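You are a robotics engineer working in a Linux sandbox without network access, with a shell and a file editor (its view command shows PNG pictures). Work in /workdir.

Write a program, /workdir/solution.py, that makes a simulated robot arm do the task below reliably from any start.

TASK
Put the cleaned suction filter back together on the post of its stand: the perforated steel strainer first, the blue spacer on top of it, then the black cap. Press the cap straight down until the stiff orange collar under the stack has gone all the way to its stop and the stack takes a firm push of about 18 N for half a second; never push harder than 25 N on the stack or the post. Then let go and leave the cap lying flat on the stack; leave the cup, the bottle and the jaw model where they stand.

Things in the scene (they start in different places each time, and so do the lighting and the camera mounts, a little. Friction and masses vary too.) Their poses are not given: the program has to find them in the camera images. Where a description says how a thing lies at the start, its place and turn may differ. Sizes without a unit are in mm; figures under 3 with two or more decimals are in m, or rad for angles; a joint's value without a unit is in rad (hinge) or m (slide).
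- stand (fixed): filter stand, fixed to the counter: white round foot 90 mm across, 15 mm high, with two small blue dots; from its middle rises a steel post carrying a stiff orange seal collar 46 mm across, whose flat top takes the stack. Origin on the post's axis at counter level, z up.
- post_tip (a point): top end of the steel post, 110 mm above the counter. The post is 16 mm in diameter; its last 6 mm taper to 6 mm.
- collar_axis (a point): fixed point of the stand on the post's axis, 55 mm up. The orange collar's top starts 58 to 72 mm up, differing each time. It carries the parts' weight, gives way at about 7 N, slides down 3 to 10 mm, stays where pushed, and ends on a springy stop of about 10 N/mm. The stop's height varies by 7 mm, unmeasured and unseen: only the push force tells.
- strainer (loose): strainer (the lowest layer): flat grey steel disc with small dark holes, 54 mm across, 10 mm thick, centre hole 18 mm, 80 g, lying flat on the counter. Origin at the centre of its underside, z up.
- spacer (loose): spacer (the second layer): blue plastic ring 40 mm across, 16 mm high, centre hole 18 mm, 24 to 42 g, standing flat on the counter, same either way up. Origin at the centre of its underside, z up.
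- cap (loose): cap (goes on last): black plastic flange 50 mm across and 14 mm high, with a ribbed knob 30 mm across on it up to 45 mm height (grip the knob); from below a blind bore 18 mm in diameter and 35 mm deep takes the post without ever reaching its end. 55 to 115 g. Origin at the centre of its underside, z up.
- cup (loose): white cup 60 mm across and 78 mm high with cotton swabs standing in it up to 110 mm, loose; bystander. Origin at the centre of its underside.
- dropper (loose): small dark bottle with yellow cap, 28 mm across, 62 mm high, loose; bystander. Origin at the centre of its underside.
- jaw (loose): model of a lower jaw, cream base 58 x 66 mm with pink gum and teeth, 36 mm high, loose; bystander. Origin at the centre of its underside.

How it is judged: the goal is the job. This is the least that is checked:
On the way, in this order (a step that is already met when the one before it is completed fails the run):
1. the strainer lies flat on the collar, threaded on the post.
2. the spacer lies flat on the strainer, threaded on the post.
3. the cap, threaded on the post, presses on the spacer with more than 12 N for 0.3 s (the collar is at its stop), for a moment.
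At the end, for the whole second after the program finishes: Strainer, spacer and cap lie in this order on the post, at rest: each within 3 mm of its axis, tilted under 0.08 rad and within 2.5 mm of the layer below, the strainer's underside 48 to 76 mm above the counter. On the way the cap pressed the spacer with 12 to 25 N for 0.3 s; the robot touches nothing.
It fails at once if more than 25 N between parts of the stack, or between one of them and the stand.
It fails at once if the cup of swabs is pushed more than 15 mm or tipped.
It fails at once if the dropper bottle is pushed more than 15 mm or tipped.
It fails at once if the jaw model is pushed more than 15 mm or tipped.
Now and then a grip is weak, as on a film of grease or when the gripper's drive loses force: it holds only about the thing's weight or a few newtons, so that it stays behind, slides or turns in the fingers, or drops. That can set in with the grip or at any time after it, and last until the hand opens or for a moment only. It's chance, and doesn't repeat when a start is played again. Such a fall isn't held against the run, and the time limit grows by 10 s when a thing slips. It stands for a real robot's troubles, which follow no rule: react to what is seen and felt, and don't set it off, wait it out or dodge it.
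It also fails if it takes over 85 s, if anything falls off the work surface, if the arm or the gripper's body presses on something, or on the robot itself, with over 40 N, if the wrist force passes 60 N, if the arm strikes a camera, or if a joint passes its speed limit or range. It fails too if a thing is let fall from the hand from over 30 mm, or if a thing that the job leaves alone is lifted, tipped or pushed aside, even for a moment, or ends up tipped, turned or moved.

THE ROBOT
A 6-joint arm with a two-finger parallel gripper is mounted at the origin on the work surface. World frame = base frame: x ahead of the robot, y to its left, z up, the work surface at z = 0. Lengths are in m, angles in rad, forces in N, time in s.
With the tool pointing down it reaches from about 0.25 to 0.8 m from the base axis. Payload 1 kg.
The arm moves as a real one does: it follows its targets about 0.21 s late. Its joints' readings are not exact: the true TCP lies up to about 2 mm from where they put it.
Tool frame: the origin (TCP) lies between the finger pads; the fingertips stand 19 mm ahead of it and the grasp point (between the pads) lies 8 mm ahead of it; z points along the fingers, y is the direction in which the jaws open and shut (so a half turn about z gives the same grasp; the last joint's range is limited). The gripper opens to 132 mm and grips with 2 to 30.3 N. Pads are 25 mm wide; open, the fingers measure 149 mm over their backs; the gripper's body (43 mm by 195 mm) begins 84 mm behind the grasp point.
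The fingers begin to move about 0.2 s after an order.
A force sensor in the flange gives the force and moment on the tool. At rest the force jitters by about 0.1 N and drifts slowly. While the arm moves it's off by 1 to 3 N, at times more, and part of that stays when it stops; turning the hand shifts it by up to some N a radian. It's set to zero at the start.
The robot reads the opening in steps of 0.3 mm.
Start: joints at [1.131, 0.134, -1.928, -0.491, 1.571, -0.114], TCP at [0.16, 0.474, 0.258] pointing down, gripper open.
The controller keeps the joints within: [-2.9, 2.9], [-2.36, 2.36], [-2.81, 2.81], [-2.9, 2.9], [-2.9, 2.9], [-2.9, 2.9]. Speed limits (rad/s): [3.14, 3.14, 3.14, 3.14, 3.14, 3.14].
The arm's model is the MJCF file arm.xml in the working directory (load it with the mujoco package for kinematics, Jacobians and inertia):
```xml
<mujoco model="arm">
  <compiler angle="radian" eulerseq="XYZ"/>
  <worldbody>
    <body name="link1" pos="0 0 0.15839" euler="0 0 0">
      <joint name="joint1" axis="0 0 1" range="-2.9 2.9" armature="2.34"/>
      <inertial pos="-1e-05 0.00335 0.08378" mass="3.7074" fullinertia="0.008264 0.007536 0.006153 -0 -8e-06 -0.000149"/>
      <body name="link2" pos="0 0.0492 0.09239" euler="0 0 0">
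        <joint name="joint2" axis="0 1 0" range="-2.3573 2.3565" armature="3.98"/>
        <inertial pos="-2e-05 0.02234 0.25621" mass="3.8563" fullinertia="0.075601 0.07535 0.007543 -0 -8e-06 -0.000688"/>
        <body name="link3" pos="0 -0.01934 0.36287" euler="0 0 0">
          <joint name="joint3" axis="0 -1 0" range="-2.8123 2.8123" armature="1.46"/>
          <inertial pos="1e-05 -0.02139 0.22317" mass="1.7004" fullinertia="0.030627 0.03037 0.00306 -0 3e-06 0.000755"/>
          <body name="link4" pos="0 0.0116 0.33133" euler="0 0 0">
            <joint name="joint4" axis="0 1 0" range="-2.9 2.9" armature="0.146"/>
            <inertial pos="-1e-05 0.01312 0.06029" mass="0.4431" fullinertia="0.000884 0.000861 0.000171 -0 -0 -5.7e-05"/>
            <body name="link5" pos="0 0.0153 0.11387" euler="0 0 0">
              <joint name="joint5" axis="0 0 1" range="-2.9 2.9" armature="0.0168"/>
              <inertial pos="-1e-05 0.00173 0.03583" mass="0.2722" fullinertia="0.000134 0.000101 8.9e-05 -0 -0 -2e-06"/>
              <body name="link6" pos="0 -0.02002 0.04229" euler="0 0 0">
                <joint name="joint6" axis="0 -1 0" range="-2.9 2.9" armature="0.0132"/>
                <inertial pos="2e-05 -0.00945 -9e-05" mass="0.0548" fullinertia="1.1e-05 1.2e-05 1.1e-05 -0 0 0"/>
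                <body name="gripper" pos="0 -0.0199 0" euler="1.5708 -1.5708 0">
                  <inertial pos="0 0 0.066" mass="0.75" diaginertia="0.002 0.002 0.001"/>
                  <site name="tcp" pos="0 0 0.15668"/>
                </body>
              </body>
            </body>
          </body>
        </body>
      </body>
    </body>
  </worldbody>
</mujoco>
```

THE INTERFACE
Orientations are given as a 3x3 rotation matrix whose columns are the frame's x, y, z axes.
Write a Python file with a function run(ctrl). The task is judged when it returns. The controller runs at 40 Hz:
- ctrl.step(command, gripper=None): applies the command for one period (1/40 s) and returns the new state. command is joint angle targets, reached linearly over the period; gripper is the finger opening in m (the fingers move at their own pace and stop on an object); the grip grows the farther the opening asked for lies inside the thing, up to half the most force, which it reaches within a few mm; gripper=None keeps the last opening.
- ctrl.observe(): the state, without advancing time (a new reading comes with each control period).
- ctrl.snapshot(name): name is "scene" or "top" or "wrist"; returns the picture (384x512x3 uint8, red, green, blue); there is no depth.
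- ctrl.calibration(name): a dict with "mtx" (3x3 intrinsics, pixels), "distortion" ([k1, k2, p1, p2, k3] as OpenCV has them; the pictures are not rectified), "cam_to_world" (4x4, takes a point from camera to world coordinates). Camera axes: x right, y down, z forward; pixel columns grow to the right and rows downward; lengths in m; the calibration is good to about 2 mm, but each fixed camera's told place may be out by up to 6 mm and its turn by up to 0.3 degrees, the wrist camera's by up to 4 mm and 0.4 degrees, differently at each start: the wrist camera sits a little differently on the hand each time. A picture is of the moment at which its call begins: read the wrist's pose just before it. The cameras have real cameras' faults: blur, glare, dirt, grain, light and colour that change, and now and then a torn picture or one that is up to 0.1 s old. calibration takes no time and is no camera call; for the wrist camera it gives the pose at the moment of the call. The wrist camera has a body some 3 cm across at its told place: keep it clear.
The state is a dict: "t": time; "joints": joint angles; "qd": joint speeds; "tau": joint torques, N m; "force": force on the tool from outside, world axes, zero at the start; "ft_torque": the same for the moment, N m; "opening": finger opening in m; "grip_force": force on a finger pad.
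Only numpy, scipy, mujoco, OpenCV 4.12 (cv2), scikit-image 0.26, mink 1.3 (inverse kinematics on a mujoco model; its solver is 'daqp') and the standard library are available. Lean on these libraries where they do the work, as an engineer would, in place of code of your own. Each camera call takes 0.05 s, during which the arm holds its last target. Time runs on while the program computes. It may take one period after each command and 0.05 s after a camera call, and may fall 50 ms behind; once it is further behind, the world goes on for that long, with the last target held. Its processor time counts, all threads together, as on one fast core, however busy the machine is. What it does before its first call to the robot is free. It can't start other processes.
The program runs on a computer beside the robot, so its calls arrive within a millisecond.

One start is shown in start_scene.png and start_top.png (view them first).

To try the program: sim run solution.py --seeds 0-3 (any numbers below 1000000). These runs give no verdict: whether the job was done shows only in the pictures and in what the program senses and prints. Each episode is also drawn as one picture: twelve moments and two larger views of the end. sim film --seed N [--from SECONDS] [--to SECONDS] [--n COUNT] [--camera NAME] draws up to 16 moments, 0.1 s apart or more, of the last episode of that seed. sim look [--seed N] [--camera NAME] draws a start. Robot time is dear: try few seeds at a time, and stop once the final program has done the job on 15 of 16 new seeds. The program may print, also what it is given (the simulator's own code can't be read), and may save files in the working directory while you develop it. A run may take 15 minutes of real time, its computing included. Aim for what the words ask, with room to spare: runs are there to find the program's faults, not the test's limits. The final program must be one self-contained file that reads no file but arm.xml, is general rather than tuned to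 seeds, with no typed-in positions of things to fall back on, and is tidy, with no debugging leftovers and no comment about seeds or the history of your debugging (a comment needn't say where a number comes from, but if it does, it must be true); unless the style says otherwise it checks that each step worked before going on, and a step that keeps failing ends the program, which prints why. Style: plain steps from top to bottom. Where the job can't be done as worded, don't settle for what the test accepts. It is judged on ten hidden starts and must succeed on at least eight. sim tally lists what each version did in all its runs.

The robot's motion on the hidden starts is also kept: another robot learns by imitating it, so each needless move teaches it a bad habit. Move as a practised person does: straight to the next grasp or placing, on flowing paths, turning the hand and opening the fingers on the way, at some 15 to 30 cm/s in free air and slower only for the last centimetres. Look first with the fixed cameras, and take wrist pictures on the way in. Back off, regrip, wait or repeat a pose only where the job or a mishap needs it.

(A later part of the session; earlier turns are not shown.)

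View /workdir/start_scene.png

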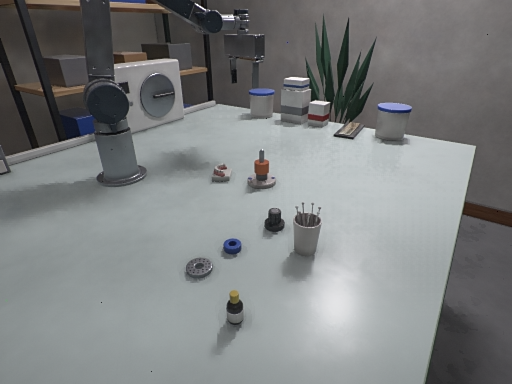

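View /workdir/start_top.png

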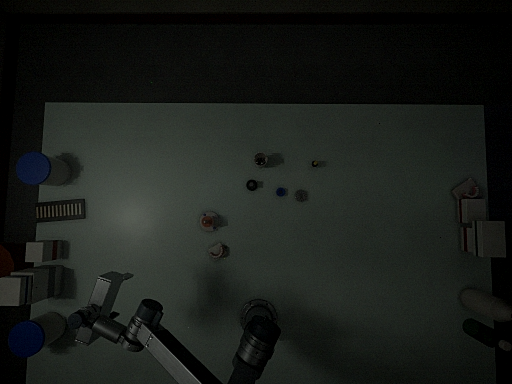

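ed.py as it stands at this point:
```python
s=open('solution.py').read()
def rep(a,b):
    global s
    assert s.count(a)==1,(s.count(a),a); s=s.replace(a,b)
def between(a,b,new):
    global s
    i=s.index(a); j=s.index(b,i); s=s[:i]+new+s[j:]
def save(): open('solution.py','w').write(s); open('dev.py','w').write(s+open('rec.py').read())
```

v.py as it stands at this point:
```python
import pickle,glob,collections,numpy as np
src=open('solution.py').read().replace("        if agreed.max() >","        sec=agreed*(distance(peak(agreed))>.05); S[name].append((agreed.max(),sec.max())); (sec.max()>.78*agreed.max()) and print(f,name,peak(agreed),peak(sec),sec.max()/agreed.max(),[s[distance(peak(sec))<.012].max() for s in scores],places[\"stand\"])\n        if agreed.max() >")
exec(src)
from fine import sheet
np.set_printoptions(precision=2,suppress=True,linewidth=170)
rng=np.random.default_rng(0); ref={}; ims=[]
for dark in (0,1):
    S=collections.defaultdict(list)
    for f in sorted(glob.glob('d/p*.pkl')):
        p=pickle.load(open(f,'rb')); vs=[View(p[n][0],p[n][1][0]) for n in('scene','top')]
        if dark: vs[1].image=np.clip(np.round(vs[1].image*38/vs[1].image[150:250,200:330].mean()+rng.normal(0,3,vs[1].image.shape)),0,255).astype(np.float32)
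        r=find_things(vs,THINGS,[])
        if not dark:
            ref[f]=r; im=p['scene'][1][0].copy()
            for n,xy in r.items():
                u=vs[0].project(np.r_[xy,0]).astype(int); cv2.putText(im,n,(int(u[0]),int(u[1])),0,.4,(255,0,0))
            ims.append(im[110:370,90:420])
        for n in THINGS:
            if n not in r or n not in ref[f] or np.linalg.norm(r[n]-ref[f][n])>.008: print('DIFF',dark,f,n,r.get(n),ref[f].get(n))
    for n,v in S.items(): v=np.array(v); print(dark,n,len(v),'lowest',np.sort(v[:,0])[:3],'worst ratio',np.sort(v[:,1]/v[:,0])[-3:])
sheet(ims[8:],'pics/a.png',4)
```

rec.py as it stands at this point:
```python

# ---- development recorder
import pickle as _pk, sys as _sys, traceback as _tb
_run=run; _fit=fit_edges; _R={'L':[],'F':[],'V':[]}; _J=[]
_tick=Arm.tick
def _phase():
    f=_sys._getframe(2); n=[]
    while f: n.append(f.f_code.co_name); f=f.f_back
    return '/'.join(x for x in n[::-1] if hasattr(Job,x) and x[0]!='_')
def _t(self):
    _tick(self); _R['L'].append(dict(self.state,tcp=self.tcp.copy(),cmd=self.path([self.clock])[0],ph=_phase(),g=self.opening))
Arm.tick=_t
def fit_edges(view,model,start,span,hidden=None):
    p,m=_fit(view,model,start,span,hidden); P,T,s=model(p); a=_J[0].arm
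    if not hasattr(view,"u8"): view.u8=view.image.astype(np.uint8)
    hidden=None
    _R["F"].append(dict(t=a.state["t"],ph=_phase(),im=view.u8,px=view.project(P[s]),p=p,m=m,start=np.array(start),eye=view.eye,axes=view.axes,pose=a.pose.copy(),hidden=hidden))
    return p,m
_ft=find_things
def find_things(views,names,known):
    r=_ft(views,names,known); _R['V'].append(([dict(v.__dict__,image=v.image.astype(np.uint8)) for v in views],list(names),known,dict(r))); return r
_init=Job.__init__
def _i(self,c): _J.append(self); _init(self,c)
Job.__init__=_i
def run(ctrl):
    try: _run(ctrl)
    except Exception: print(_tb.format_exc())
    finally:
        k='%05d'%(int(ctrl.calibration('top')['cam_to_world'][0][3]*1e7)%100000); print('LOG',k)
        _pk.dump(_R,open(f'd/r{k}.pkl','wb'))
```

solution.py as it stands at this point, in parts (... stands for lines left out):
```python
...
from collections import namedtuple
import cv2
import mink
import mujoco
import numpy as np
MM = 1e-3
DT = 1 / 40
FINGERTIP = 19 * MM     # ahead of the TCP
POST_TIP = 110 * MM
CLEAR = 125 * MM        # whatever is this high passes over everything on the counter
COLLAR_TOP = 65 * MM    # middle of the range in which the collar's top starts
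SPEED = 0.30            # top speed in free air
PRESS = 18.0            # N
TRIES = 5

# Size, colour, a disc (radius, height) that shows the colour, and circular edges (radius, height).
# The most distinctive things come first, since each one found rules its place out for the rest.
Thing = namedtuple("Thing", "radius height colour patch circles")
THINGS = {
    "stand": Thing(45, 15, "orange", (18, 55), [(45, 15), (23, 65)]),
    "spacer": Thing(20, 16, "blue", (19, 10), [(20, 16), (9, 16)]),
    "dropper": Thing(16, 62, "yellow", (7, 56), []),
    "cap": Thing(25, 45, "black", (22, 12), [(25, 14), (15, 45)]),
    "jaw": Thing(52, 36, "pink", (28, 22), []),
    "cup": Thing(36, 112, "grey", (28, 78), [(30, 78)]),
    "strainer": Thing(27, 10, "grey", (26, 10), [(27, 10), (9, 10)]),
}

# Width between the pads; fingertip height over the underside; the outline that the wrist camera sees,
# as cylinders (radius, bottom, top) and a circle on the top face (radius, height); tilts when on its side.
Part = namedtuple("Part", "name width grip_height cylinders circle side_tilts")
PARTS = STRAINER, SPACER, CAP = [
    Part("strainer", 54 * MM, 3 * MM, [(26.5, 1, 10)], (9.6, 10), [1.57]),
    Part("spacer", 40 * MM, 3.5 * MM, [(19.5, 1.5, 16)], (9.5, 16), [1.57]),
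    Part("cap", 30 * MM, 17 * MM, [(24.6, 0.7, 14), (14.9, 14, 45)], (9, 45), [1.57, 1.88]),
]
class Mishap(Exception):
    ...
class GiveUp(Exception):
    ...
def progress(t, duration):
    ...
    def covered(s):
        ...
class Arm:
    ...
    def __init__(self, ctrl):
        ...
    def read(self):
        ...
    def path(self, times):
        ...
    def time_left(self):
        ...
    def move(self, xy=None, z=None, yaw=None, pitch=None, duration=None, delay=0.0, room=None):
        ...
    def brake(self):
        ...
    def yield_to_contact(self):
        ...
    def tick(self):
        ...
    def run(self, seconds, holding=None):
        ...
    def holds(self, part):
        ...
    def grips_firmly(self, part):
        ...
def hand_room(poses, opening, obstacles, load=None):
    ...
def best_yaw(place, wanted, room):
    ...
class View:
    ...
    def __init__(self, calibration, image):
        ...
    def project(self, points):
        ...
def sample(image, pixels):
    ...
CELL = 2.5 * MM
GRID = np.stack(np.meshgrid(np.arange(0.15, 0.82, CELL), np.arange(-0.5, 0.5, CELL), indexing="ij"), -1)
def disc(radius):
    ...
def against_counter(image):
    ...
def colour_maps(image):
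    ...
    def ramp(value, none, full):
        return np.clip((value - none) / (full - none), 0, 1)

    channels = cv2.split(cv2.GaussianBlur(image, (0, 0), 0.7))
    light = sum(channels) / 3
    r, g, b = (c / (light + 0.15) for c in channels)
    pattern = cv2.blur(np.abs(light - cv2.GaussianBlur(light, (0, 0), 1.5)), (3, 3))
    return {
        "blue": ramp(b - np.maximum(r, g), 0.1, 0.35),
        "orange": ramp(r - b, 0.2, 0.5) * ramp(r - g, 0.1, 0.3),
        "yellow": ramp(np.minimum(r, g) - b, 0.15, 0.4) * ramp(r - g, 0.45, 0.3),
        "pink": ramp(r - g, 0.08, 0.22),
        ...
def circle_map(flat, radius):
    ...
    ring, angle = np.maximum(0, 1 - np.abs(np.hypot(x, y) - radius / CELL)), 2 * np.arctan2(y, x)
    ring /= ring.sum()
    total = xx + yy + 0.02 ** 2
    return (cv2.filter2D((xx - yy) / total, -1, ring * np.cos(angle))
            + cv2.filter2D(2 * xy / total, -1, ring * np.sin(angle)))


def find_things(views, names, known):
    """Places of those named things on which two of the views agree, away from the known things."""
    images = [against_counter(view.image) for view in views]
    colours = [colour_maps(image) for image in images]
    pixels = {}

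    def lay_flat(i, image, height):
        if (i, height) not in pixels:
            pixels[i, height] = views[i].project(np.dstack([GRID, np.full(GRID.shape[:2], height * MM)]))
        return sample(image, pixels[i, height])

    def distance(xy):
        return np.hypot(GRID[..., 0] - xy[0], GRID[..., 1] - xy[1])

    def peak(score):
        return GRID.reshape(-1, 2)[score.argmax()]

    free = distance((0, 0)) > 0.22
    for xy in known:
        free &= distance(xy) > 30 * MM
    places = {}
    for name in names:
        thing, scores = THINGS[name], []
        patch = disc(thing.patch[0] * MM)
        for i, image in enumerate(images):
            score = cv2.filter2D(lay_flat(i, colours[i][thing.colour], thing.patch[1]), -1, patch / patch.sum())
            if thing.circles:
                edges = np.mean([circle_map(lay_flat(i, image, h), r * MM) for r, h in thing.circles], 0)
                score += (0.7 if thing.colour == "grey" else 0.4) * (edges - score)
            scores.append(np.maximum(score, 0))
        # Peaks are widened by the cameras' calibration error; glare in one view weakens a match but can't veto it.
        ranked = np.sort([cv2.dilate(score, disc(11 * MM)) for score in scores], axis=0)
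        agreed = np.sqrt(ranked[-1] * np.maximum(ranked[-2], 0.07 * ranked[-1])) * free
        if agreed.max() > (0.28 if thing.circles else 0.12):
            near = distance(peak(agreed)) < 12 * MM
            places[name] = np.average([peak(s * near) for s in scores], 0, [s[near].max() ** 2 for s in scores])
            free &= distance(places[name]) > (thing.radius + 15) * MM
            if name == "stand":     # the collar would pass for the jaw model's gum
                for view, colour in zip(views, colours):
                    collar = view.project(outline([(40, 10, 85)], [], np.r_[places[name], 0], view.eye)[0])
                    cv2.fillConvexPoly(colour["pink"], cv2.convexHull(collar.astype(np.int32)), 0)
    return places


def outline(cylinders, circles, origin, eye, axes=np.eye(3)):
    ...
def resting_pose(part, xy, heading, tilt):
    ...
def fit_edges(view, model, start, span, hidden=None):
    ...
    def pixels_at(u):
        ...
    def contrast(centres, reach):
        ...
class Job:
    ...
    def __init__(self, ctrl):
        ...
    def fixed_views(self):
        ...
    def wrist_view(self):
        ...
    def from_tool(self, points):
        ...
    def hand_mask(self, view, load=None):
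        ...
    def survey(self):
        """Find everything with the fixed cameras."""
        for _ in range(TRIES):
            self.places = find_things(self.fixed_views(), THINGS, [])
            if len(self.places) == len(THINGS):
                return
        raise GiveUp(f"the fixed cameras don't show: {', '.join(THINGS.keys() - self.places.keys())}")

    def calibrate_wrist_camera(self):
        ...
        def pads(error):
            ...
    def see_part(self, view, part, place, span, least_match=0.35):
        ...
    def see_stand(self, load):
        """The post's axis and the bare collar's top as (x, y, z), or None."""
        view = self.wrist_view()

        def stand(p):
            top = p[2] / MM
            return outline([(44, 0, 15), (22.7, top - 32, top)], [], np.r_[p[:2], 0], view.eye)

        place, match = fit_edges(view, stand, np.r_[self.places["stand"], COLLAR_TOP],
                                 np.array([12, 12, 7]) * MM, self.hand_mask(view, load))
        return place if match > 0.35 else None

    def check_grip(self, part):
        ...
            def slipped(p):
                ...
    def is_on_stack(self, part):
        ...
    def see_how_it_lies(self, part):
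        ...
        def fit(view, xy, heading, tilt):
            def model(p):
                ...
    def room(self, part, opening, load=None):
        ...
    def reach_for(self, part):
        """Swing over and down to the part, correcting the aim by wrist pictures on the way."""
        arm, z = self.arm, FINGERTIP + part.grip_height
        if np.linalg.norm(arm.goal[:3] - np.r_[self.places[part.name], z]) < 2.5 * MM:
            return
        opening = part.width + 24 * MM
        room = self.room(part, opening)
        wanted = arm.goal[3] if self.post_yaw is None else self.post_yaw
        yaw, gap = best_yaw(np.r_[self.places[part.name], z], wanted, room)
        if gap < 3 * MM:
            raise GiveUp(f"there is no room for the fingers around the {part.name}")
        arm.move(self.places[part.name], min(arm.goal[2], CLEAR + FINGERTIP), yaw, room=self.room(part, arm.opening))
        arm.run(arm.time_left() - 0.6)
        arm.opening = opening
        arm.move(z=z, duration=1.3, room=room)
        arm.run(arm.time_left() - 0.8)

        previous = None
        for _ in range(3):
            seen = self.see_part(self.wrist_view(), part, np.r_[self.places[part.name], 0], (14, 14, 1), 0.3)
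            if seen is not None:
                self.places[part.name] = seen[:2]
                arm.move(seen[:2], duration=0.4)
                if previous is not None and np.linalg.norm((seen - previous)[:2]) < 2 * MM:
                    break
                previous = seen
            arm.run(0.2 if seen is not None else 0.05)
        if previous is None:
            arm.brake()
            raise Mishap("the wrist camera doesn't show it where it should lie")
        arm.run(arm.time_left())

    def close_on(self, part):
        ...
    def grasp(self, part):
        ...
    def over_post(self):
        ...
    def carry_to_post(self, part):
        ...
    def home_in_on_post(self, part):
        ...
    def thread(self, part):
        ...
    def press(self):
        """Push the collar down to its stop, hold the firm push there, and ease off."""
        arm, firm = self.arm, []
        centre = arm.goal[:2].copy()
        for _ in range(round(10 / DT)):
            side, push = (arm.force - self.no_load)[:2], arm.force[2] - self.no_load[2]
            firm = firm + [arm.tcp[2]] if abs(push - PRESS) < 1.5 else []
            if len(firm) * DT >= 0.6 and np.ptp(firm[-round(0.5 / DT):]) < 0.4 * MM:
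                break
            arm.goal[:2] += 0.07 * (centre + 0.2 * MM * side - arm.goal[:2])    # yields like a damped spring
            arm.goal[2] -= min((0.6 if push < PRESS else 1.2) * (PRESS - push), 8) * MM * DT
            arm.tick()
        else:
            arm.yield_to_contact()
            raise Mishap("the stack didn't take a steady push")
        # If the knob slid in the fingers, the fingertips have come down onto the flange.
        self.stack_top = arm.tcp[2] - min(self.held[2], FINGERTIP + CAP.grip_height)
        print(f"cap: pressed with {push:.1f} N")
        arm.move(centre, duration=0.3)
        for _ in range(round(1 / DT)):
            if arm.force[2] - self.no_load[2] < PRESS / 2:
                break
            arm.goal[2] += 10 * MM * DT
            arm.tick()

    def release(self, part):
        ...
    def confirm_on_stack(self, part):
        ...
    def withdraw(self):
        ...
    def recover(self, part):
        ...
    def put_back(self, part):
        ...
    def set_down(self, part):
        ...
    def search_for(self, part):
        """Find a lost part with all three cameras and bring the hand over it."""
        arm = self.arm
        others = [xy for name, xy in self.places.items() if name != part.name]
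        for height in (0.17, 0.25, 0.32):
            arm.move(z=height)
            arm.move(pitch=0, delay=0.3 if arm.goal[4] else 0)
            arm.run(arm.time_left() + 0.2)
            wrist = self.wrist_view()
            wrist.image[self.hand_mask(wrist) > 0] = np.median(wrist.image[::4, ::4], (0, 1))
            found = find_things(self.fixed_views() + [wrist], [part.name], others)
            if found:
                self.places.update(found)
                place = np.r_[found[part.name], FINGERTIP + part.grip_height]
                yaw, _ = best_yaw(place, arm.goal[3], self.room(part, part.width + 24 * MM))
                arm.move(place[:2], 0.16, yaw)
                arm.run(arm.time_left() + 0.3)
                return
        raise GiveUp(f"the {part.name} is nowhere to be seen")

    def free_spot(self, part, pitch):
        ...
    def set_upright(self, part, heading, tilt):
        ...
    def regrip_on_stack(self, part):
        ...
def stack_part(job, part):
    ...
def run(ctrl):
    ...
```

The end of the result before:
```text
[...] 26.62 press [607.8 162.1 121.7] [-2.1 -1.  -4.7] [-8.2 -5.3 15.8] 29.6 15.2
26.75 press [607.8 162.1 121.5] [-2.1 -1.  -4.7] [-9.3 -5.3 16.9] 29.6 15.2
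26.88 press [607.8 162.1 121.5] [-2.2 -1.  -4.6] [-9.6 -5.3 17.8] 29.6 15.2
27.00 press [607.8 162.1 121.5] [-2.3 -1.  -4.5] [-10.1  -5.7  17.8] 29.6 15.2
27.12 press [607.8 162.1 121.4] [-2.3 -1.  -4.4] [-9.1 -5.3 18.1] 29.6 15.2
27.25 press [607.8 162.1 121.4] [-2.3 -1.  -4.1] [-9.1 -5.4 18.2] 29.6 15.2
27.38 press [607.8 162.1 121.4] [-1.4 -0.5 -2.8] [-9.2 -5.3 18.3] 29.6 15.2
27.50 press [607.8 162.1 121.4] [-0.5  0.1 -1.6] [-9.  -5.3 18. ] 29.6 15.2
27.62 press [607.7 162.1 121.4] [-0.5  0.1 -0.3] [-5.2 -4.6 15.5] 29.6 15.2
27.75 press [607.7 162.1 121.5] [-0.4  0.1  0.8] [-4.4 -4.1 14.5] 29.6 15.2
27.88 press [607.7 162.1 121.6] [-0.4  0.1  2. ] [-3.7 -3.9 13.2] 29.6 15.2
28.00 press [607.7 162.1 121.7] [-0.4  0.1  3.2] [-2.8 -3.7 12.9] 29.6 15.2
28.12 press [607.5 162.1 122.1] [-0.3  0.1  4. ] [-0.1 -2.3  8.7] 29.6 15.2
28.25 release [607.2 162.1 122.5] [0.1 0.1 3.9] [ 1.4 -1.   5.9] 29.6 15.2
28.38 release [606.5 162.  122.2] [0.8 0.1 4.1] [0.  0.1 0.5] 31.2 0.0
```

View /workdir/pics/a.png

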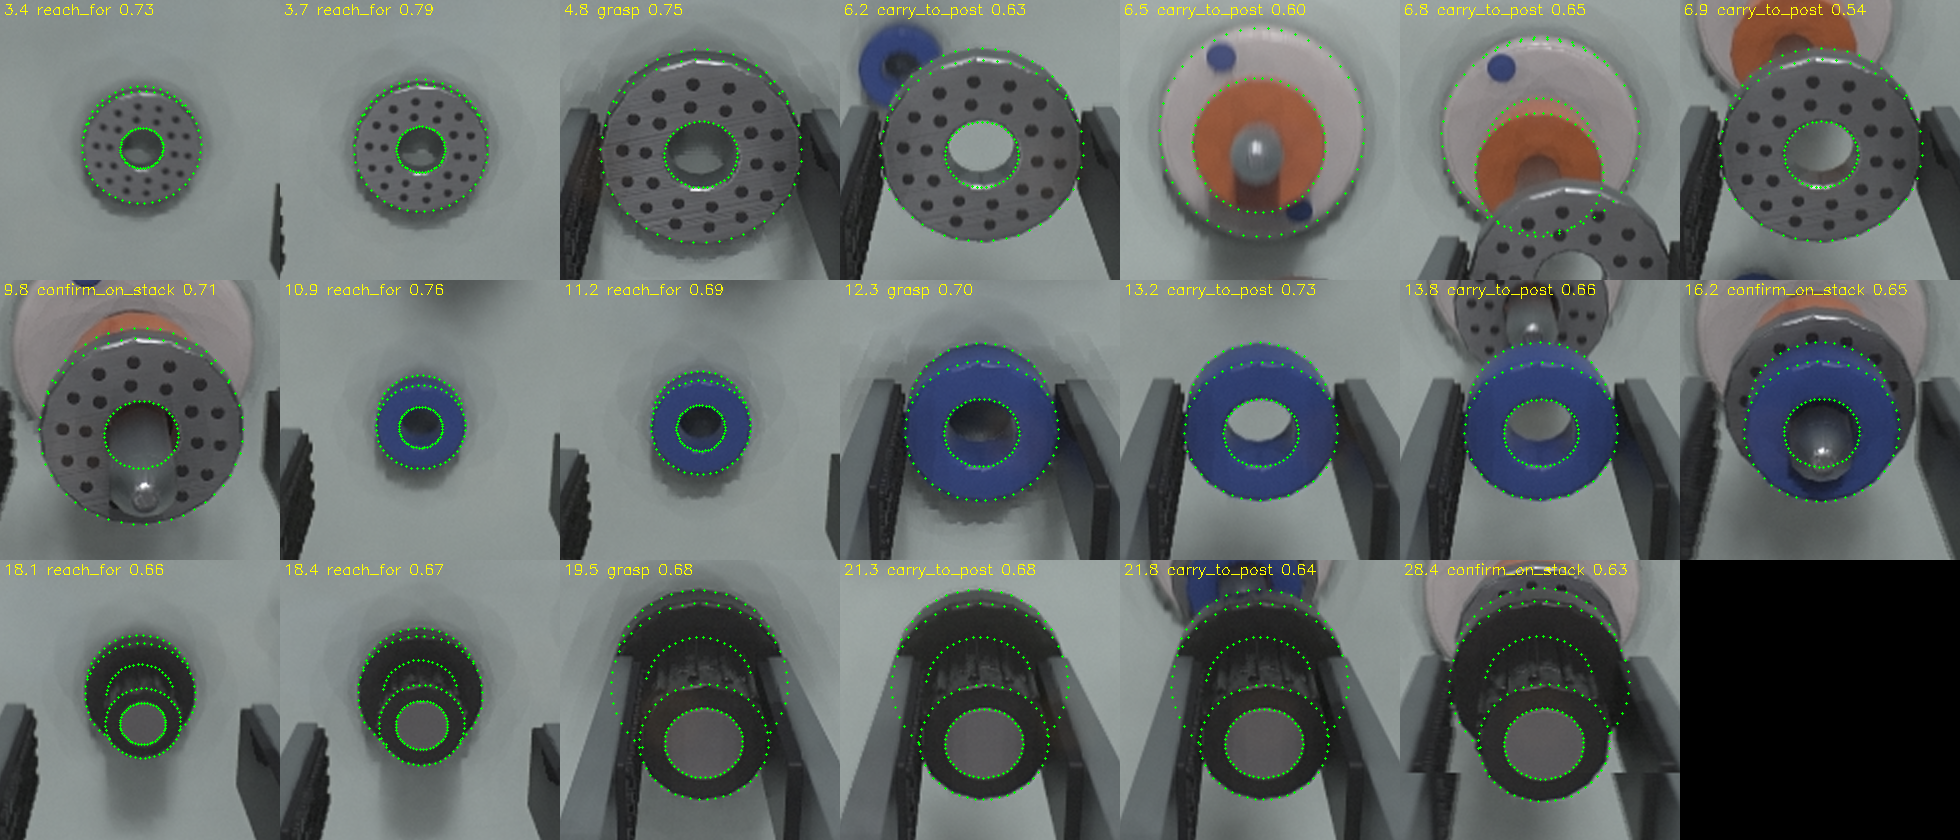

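```bash
cd /workdir; cat > w.py <<'E'
import pickle
from solution import *
rows=[]
for k in (8,9):
    p=pickle.load(open(f'd/p{k:02d}.pkl','rb')); r=[]
    for n,xy in(('scene',[.33,.14,.02]),('top',[.33,.14,.02])) if k==8 else (('scene',[.69,-.21,.03]),('top',[.69,-.21,.03])):
        v=View(p[n][0],p[n][1][0]); u,w=v.project(np.array(xy)).astype(int); rel=against_counter(v.image); c=colour_maps(rel)['pink' if k==8 else 'yellow']
        for im in (v.image,rel*128,np.dstack([c]*3)*255): r.append(cv2.resize(np.clip(im[w-30:w+30,u-30:u+30],0,255).astype(np.uint8),(300,300),interpolation=0))
    rows.append(np.hstack(r))
cv2.imwrite('pics/b.png',np.vstack(rows)[...,::-1])
E
python w.py
```

View /workdir/pics/b.png

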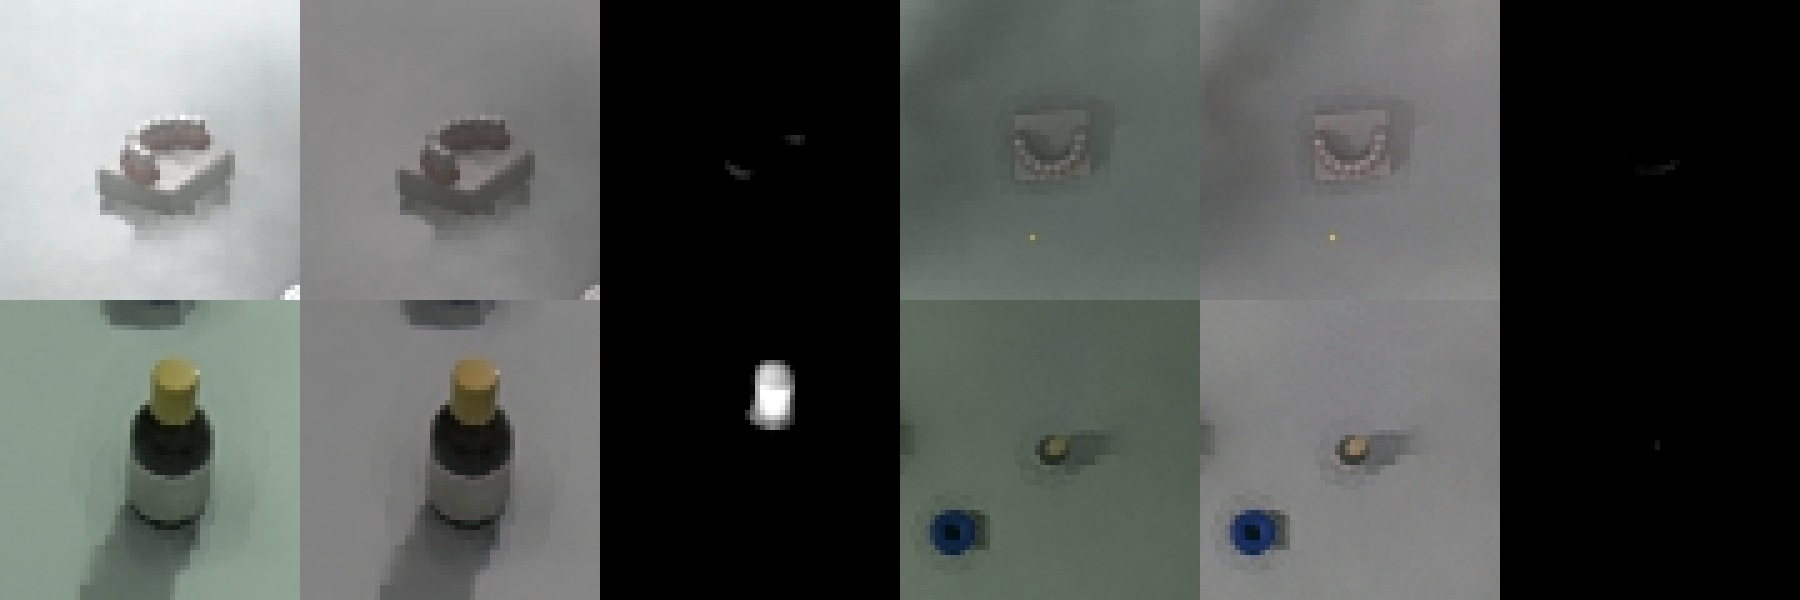

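```bash
cd /workdir; cat > e7.py <<'E'
from ed import *
between('    "jaw": Thing','}\n','''    "strainer": Thing(27, 10, "grey", (26, 10), [(27, 10), (9, 10)]),
    "cup": Thing(36, 112, "grey", (28, 78), [(30, 78)]),
    "jaw": Thing(55, 36, "patterned", (30, 20), []),
''')
rep('''"pink": ramp(r - g, 0.08, 0.22),''','''"patterned": np.maximum(ramp(pattern, 0.02, 0.05), ramp(r - g, 0.08, 0.22)),''')
rep("ramp(np.minimum(r, g) - b, 0.15, 0.4)","ramp(np.minimum(r, g) - b, 0.08, 0.3)")
between('            if name == "stand":',"    return places",'''            for view, colour in zip(views, colours):    # the jaw model is the patterned thing that is left over
                body = [(thing.radius + 8, 0, POST_TIP / MM if name == "stand" else thing.height)]
                hull = view.project(outline(body, [], np.r_[places[name], 0], view.eye)[0])
                cv2.fillConvexPoly(colour["patterned"], cv2.convexHull(hull.astype(np.int32)), 0)
''')
rep("centre + 0.2 * MM * side","centre + 0.3 * MM * side")
save()
E
python e7.py; sed -i 's/sheet(ims\[8:\],.pics\/a.png.,4)/sheet(ims,"pics\/a.png",6)/' v.py; python v.py
```

View /workdir/pics/a.png

```text
d/p00.pkl jaw [0.29 0.09] [0.34 0.07] 0.806451 [np.float32(0.6131354), np.float32(0.7918546)] [0.4  0.21]
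d/p01.pkl strainer [ 0.53 -0.03] [0.31 0.15] 0.80077624 [np.float32(0.47486734), np.float32(0.5389563)] [0.54 0.23]
d/p03.pkl jaw [0.29 0.15] [0.33 0.12] 0.7889106 [np.float32(0.670214), np.float32(0.8175136)] [0.6  0.11]
d/p05.pkl jaw [0.32 0.14] [0.35 0.1 ] 0.899757 [np.float32(0.75497687), np.float32(0.8485771)] [0.42 0.19]
d/p06.pkl jaw [0.34 0.12] [0.37 0.08] 0.7826525 [np.float32(0.8077187), np.float32(0.64511955)] [0.51 0.08]
d/p07.pkl jaw [0.34 0.17] [0.33 0.12] 0.79150003 [np.float32(0.7210886), np.float32(0.8705898)] [0.61 0.1 ]
d/p09.pkl jaw [0.35 0.19] [0.38 0.15] 0.8865032 [np.float32(0.78127337), np.float32(0.86517537)] [0.52 0.15]
d/p12.pkl jaw [0.33 0.18] [0.35 0.13] 0.79067314 [np.float32(0.72901034), np.float32(0.8154266)] [0.6  0.24]
d/p13.pkl jaw [0.31 0.11] [0.35 0.09] 0.7895638 [np.float32(0.78199935), np.float32(0.71602845)] [0.43 0.12]
d/p14.pkl jaw [0.29 0.12] [0.31 0.07] 0.8397003 [np.float32(0.7551365), np.float32(0.7984429)] [0.55 0.24]
d/p15.pkl jaw [0.31 0.14] [0.33 0.09] 0.89329326 [np.float32(0.7996013), np.float32(0.93320674)] [0.47 0.17]
d/p17.pkl jaw [0.32 0.17] [0.35 0.13] 0.8943985 [np.float32(0.89460075), np.float32(0.79111665)] [0.42 0.26]
d/p18.pkl jaw [0.37 0.23] [0.4  0.19] 0.9206977 [np.float32(0.91792417), np.float32(0.90224326)] [0.63 0.3 ]
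d/p19.pkl jaw [0.32 0.15] [0.32 0.1 ] 0.8033301 [np.float32(0.7608483), np.float32(0.8258203)] [0.48 0.22]
d/p20.pkl jaw [0.36 0.11] [0.38 0.06] 0.85317624 [np.float32(0.75616145), np.float32(0.9358134)] [0.61 0.18]
d/p21.pkl jaw [0.37 0.18] [0.38 0.13] 0.93728346 [np.float32(0.90593034), np.float32(0.9501909)] [0.58 0.21]
d/p22.pkl jaw [0.29 0.16] [0.33 0.13] 0.7955304 [np.float32(0.55901945), np.float32(0.6921285)] [0.41 0.16]
d/p23.pkl jaw [0.32 0.19] [0.29 0.23] 0.8284636 [np.float32(0.93957204), np.float32(0.71480507)] [0.44 0.23]
0 stand 24 lowest [0.38 0.39 0.44] worst ratio [0.35 0.36 0.39]
0 spacer 24 lowest [0.46 0.55 0.65] worst ratio [0.31 0.39 0.53]
0 dropper 24 lowest [0.56 0.93 0.95] worst ratio [0.16 0.19 0.46]
0 cap 24 lowest [0.44 0.57 0.6 ] worst ratio [0.4  0.44 0.46]
0 strainer 24 lowest [0.63 0.69 0.69] worst ratio [0.73 0.74 0.8 ]
0 cup 24 lowest [0.58 0.58 0.61] worst ratio [0.63 0.64 0.74]
0 jaw 24 lowest [0.58 0.78 0.86] worst ratio [0.9  0.92 0.94]
d/p00.pkl jaw [0.29 0.09] [0.33 0.06] 0.7982633 [np.float32(0.58911973), np.float32(0.8313606)] [0.4  0.21]
d/p01.pkl strainer [ 0.53 -0.03] [0.31 0.15] 0.83435595 [np.float32(0.47486734), np.float32(0.52790284)] [0.54 0.23]
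d/p03.pkl jaw [0.29 0.15] [0.32 0.11] 0.79132646 [np.float32(0.6269215), np.float32(0.874385)] [0.59 0.11]
d/p05.pkl jaw [0.33 0.14] [0.35 0.1 ] 0.89424556 [np.float32(0.7492553), np.float32(0.84203213)] [0.43 0.19]
d/p06.pkl jaw [0.34 0.13] [0.37 0.09] 0.79876375 [np.float32(0.8077187), np.float32(0.6647149)] [0.51 0.08]
d/p07.pkl jaw [0.34 0.17] [0.33 0.12] 0.79872 [np.float32(0.7280044), np.float32(0.87155694)] [0.61 0.1 ]
d/p09.pkl jaw [0.35 0.19] [0.38 0.16] 0.88647306 [np.float32(0.78127337), np.float32(0.8539706)] [0.53 0.15]
d/p12.pkl jaw [0.33 0.18] [0.35 0.13] 0.80035734 [np.float32(0.72901034), np.float32(0.82444435)] [0.6  0.24]
d/p14.pkl jaw [0.29 0.12] [0.31 0.07] 0.8433449 [np.float32(0.7551365), np.float32(0.7942385)] [0.55 0.24]
d/p15.pkl jaw [0.31 0.14] [0.33 0.09] 0.8948109 [np.float32(0.7996013), np.float32(0.93998665)] [0.47 0.17]
d/p17.pkl jaw [0.32 0.17] [0.35 0.13] 0.8980394 [np.float32(0.9215144), np.float32(0.7634387)] [0.42 0.26]
d/p18.pkl jaw [0.37 0.23] [0.4  0.19] 0.9135667 [np.float32(0.91792417), np.float32(0.89198613)] [0.63 0.3 ]
d/p19.pkl jaw [0.32 0.15] [0.32 0.1 ] 0.78942835 [np.float32(0.7608483), np.float32(0.79088753)] [0.48 0.22]
d/p20.pkl jaw [0.36 0.11] [0.38 0.06] 0.8614805 [np.float32(0.75616145), np.float32(0.9354647)] [0.61 0.18]
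d/p21.pkl jaw [0.37 0.17] [0.38 0.12] 0.9098733 [np.float32(0.89497375), np.float32(0.9078372)] [0.58 0.21]
d/p22.pkl jaw [0.29 0.16] [0.32 0.12] 0.79401404 [np.float32(0.55901945), np.float32(0.7283012)] [0.41 0.16]
d/p23.pkl jaw [0.32 0.19] [0.29 0.23] 0.83722836 [np.float32(0.93957204), np.float32(0.73658735)] [0.44 0.23]
1 stand 24 lowest [0.36 0.37 0.43] worst ratio [0.34 0.35 0.35]
1 spacer 24 lowest [0.4  0.55 0.61] worst ratio [0.3  0.41 0.59]
1 dropper 24 lowest [0.3  0.86 0.9 ] worst ratio [0.17 0.2  0.78]
1 cap 24 lowest [0.34 0.56 0.58] worst ratio [0.43 0.43 0.53]
1 strainer 24 lowest [0.6  0.67 0.67] worst ratio [0.74 0.76 0.83]
1 cup 24 lowest [0.56 0.57 0.58] worst ratio [0.62 0.63 0.64]
1 jaw 24 lowest [0.61 0.79 0.87] worst ratio [0.9  0.91 0.91]
```

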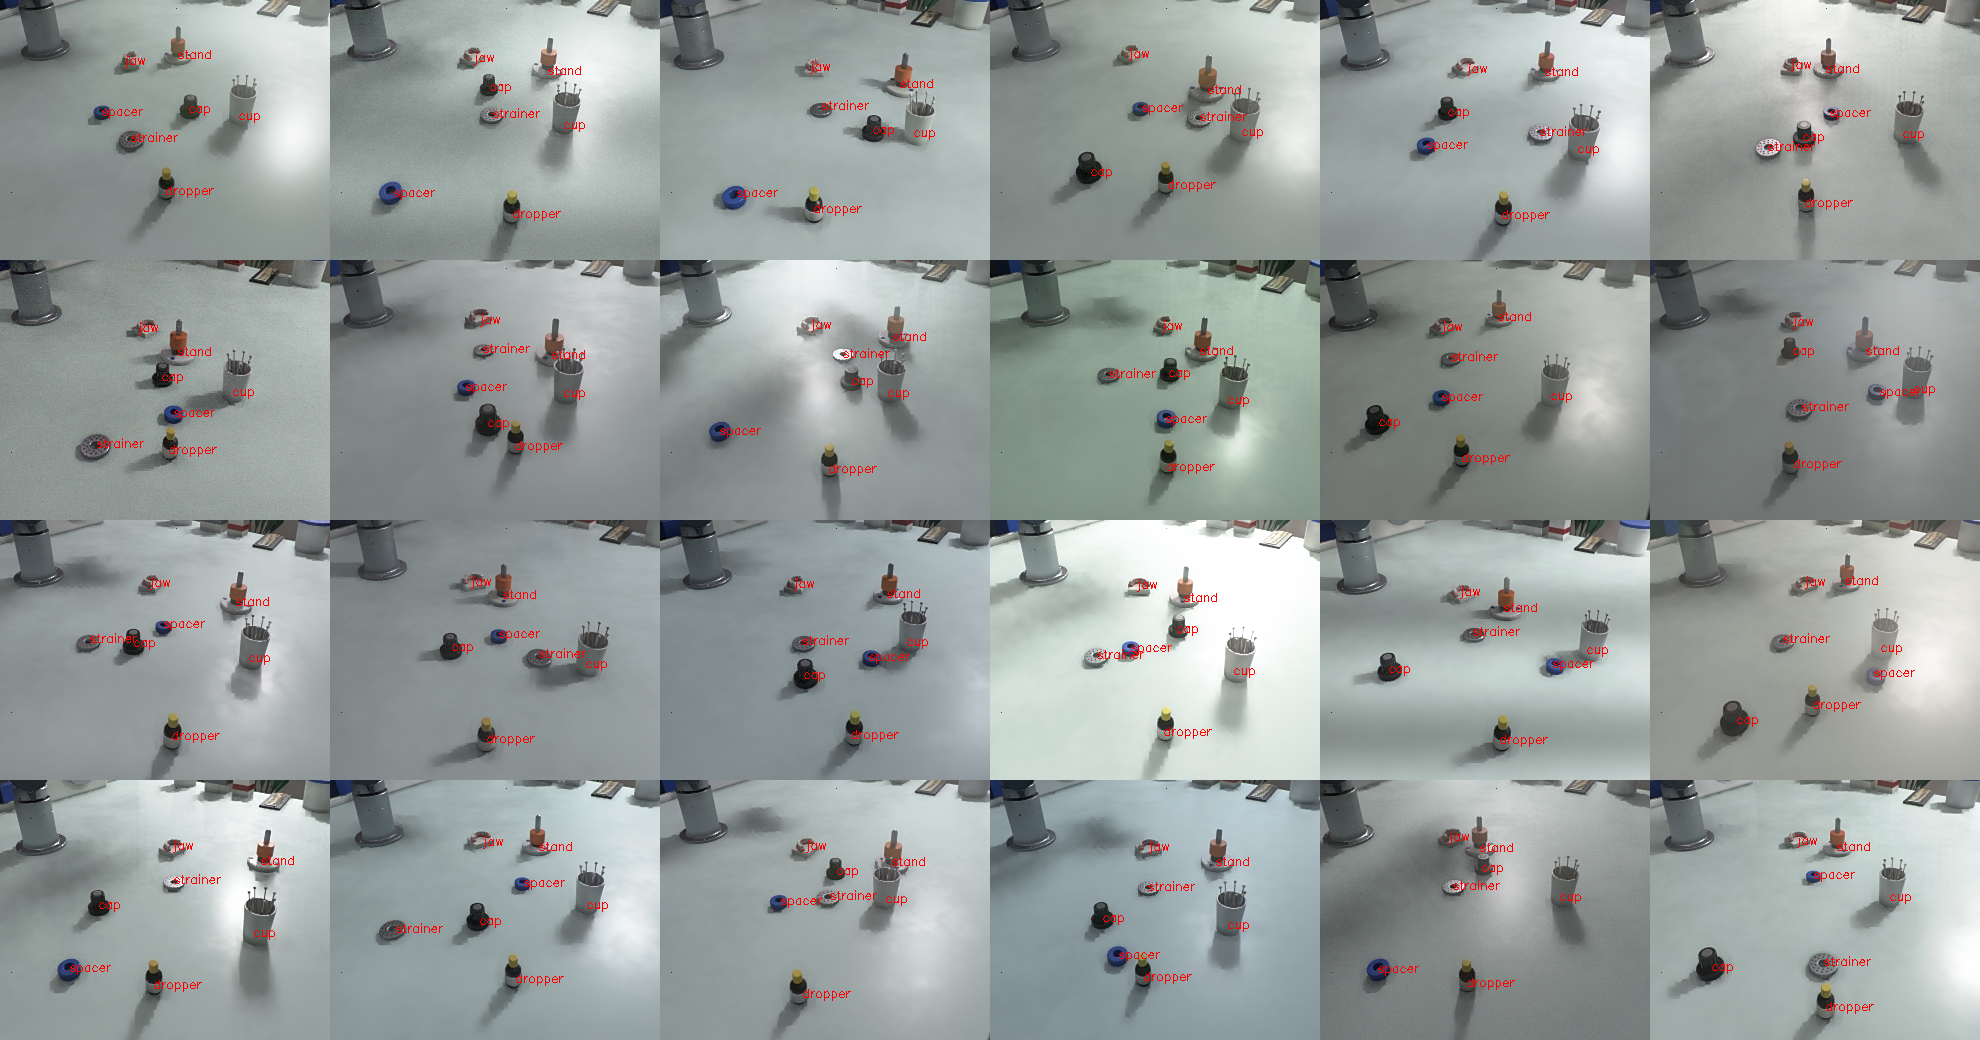

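```bash
cd /workdir; cat > e8.py <<'E'
from ed import *
rep('"patterned", (30, 20)','"patterned", (48, 20)')
rep('"yellow", (7, 56)','"yellow", (9, 56)')
rep('(0.7 if thing.colour == "grey"','(0.8 if thing.colour == "grey"')
rep("def find_things(views, names, known):","def find_things(views, names, known, least_match):")
rep("if agreed.max() > (0.28 if thing.circles else 0.12):","if agreed.max() > least_match:")
rep("distance(peak(agreed)) < 12 * MM","distance(peak(cv2.GaussianBlur(agreed, (0, 0), 2))) < 12 * MM")
rep("THINGS, [])","THINGS, [], least_match=0.14)")
rep("[part.name], others)","[part.name], others, least_match=0.28)")
rep("np.array([12, 12, 7])","np.array([16, 16, 7])")
rep("(14, 14, 1)","(18, 18, 1)")
save()
E
sed -i 's/def find_things(views,names,known):/def find_things(views,names,known,least_match):/; s/_ft(views,names,known)/_ft(views,names,known,least_match)/' rec.py
python e8.py; sed -i 's/THINGS,\[\])/THINGS,[],.14)/' v.py; python v.py | grep -v '^d/p.*jaw'
(cat dev.py drop.py; echo "LO,HI=.006,.035; WHICH=('strainer','spacer')") > devd.py; sim run devd.py --seeds 12-13 | grep -v drawn
(cat dev.py; sed "s/if p and np.linalg.norm.*<_D\['at'\]:/if p and self.tcp[2]-_J[0].held[2]<.113 and np.linalg.norm(self.tcp[:2]-_J[0].places['stand'])<.01:/" drop.py; echo "LO,HI=0,.001; WHICH=('strainer','spacer','cap')") > deve.py; sim run deve.py --seeds 14 | grep -v drawn
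```

```text
0 stand 24 lowest [0.38 0.39 0.44] worst ratio [0.35 0.36 0.39]
0 spacer 24 lowest [0.46 0.55 0.65] worst ratio [0.31 0.39 0.53]
0 dropper 24 lowest [0.48 0.8  0.84] worst ratio [0.14 0.2  0.52]
0 cap 24 lowest [0.44 0.57 0.6 ] worst ratio [0.4  0.43 0.46]
0 strainer 24 lowest [0.62 0.66 0.67] worst ratio [0.68 0.7  0.72]
0 cup 24 lowest [0.57 0.57 0.6 ] worst ratio [0.62 0.63 0.76]
0 jaw 24 lowest [0.37 0.55 0.65] worst ratio [0.77 0.78 0.8 ]
d/p09.pkl dropper [ 0.68 -0.21] [0.68 0.02] 0.8194238 [np.float32(0.0), np.float32(0.8422502)] [0.53 0.15]
1 stand 24 lowest [0.36 0.37 0.43] worst ratio [0.34 0.35 0.35]
1 spacer 24 lowest [0.4  0.55 0.61] worst ratio [0.3  0.41 0.59]
1 dropper 24 lowest [0.27 0.76 0.81] worst ratio [0.15 0.19 0.82]
1 cap 24 lowest [0.34 0.56 0.58] worst ratio [0.43 0.43 0.53]
1 strainer 24 lowest [0.58 0.64 0.64] worst ratio [0.7  0.71 0.76]
1 cup 24 lowest [0.55 0.56 0.56] worst ratio [0.58 0.58 0.59]
1 jaw 24 lowest [0.41 0.54 0.65] worst ratio [0.77 0.8  0.8 ]
seed 12: ran (45.32 s, 0.54 s of it while the program computed)
  peaks (forces smoothed over 0.04 s; joint_speed as a share of its limit): {'wrist_N': 17.67, 'joint_speed': 0.36}
  printed:
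      [forced drop strainer at 16 mm, t=7.0]
    strainer: it slipped out of the fingers
    strainer: on the post, 62 mm up
      [forced drop spacer at 29 mm, t=21.8]
    spacer: it slipped out of the fingers
    spacer: on the post, 72 mm up
    cap: pressed with 17.0 N
    cap: on the post, 87 mm up
    The filter is assembled and pressed home.
    LOG 48715
seed 13: ran (43.06 s, 0.51 s of it while the program computed)
  peaks (forces smoothed over 0.04 s; joint_speed as a share of its limit): {'wrist_N': 19.7, 'joint_speed': 0.36}
  printed:
      [forced drop strainer at 32 mm, t=5.6]
    strainer: it slipped out of the fingers
    strainer: on the post, 61 mm up
      [forced drop spacer at 15 mm, t=20.5]
    spacer: it slipped out of the fingers at the post
    spacer: on the post, 71 mm up
    cap: pressed with 18.3 N
    cap: on the post, 86 mm up
    The filter is assembled and pressed home.
    LOG 95709
2 run
seed 14: ran (27.51 s, 0.31 s of it while the program computed)
  peaks (forces smoothed over 0.04 s; joint_speed as a share of its limit): {'wrist_N': 16.91, 'joint_speed': 0.3}
  printed:
      [forced drop strainer at 1 mm, t=8.5]
    strainer: it slipped out of the fingers at the post
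    strainer: on the post, 67 mm up
      [forced drop spacer at 0 mm, t=14.9]
    spacer: it slipped out of the fingers at the post
    spacer: on the post, 77 mm up
      [forced drop cap at 1 mm, t=21.1]
    cap: pressed with 17.3 N
    cap: on the post, 87 mm up
    The filter is assembled and pressed home.
    LOG 64384
1 run
```

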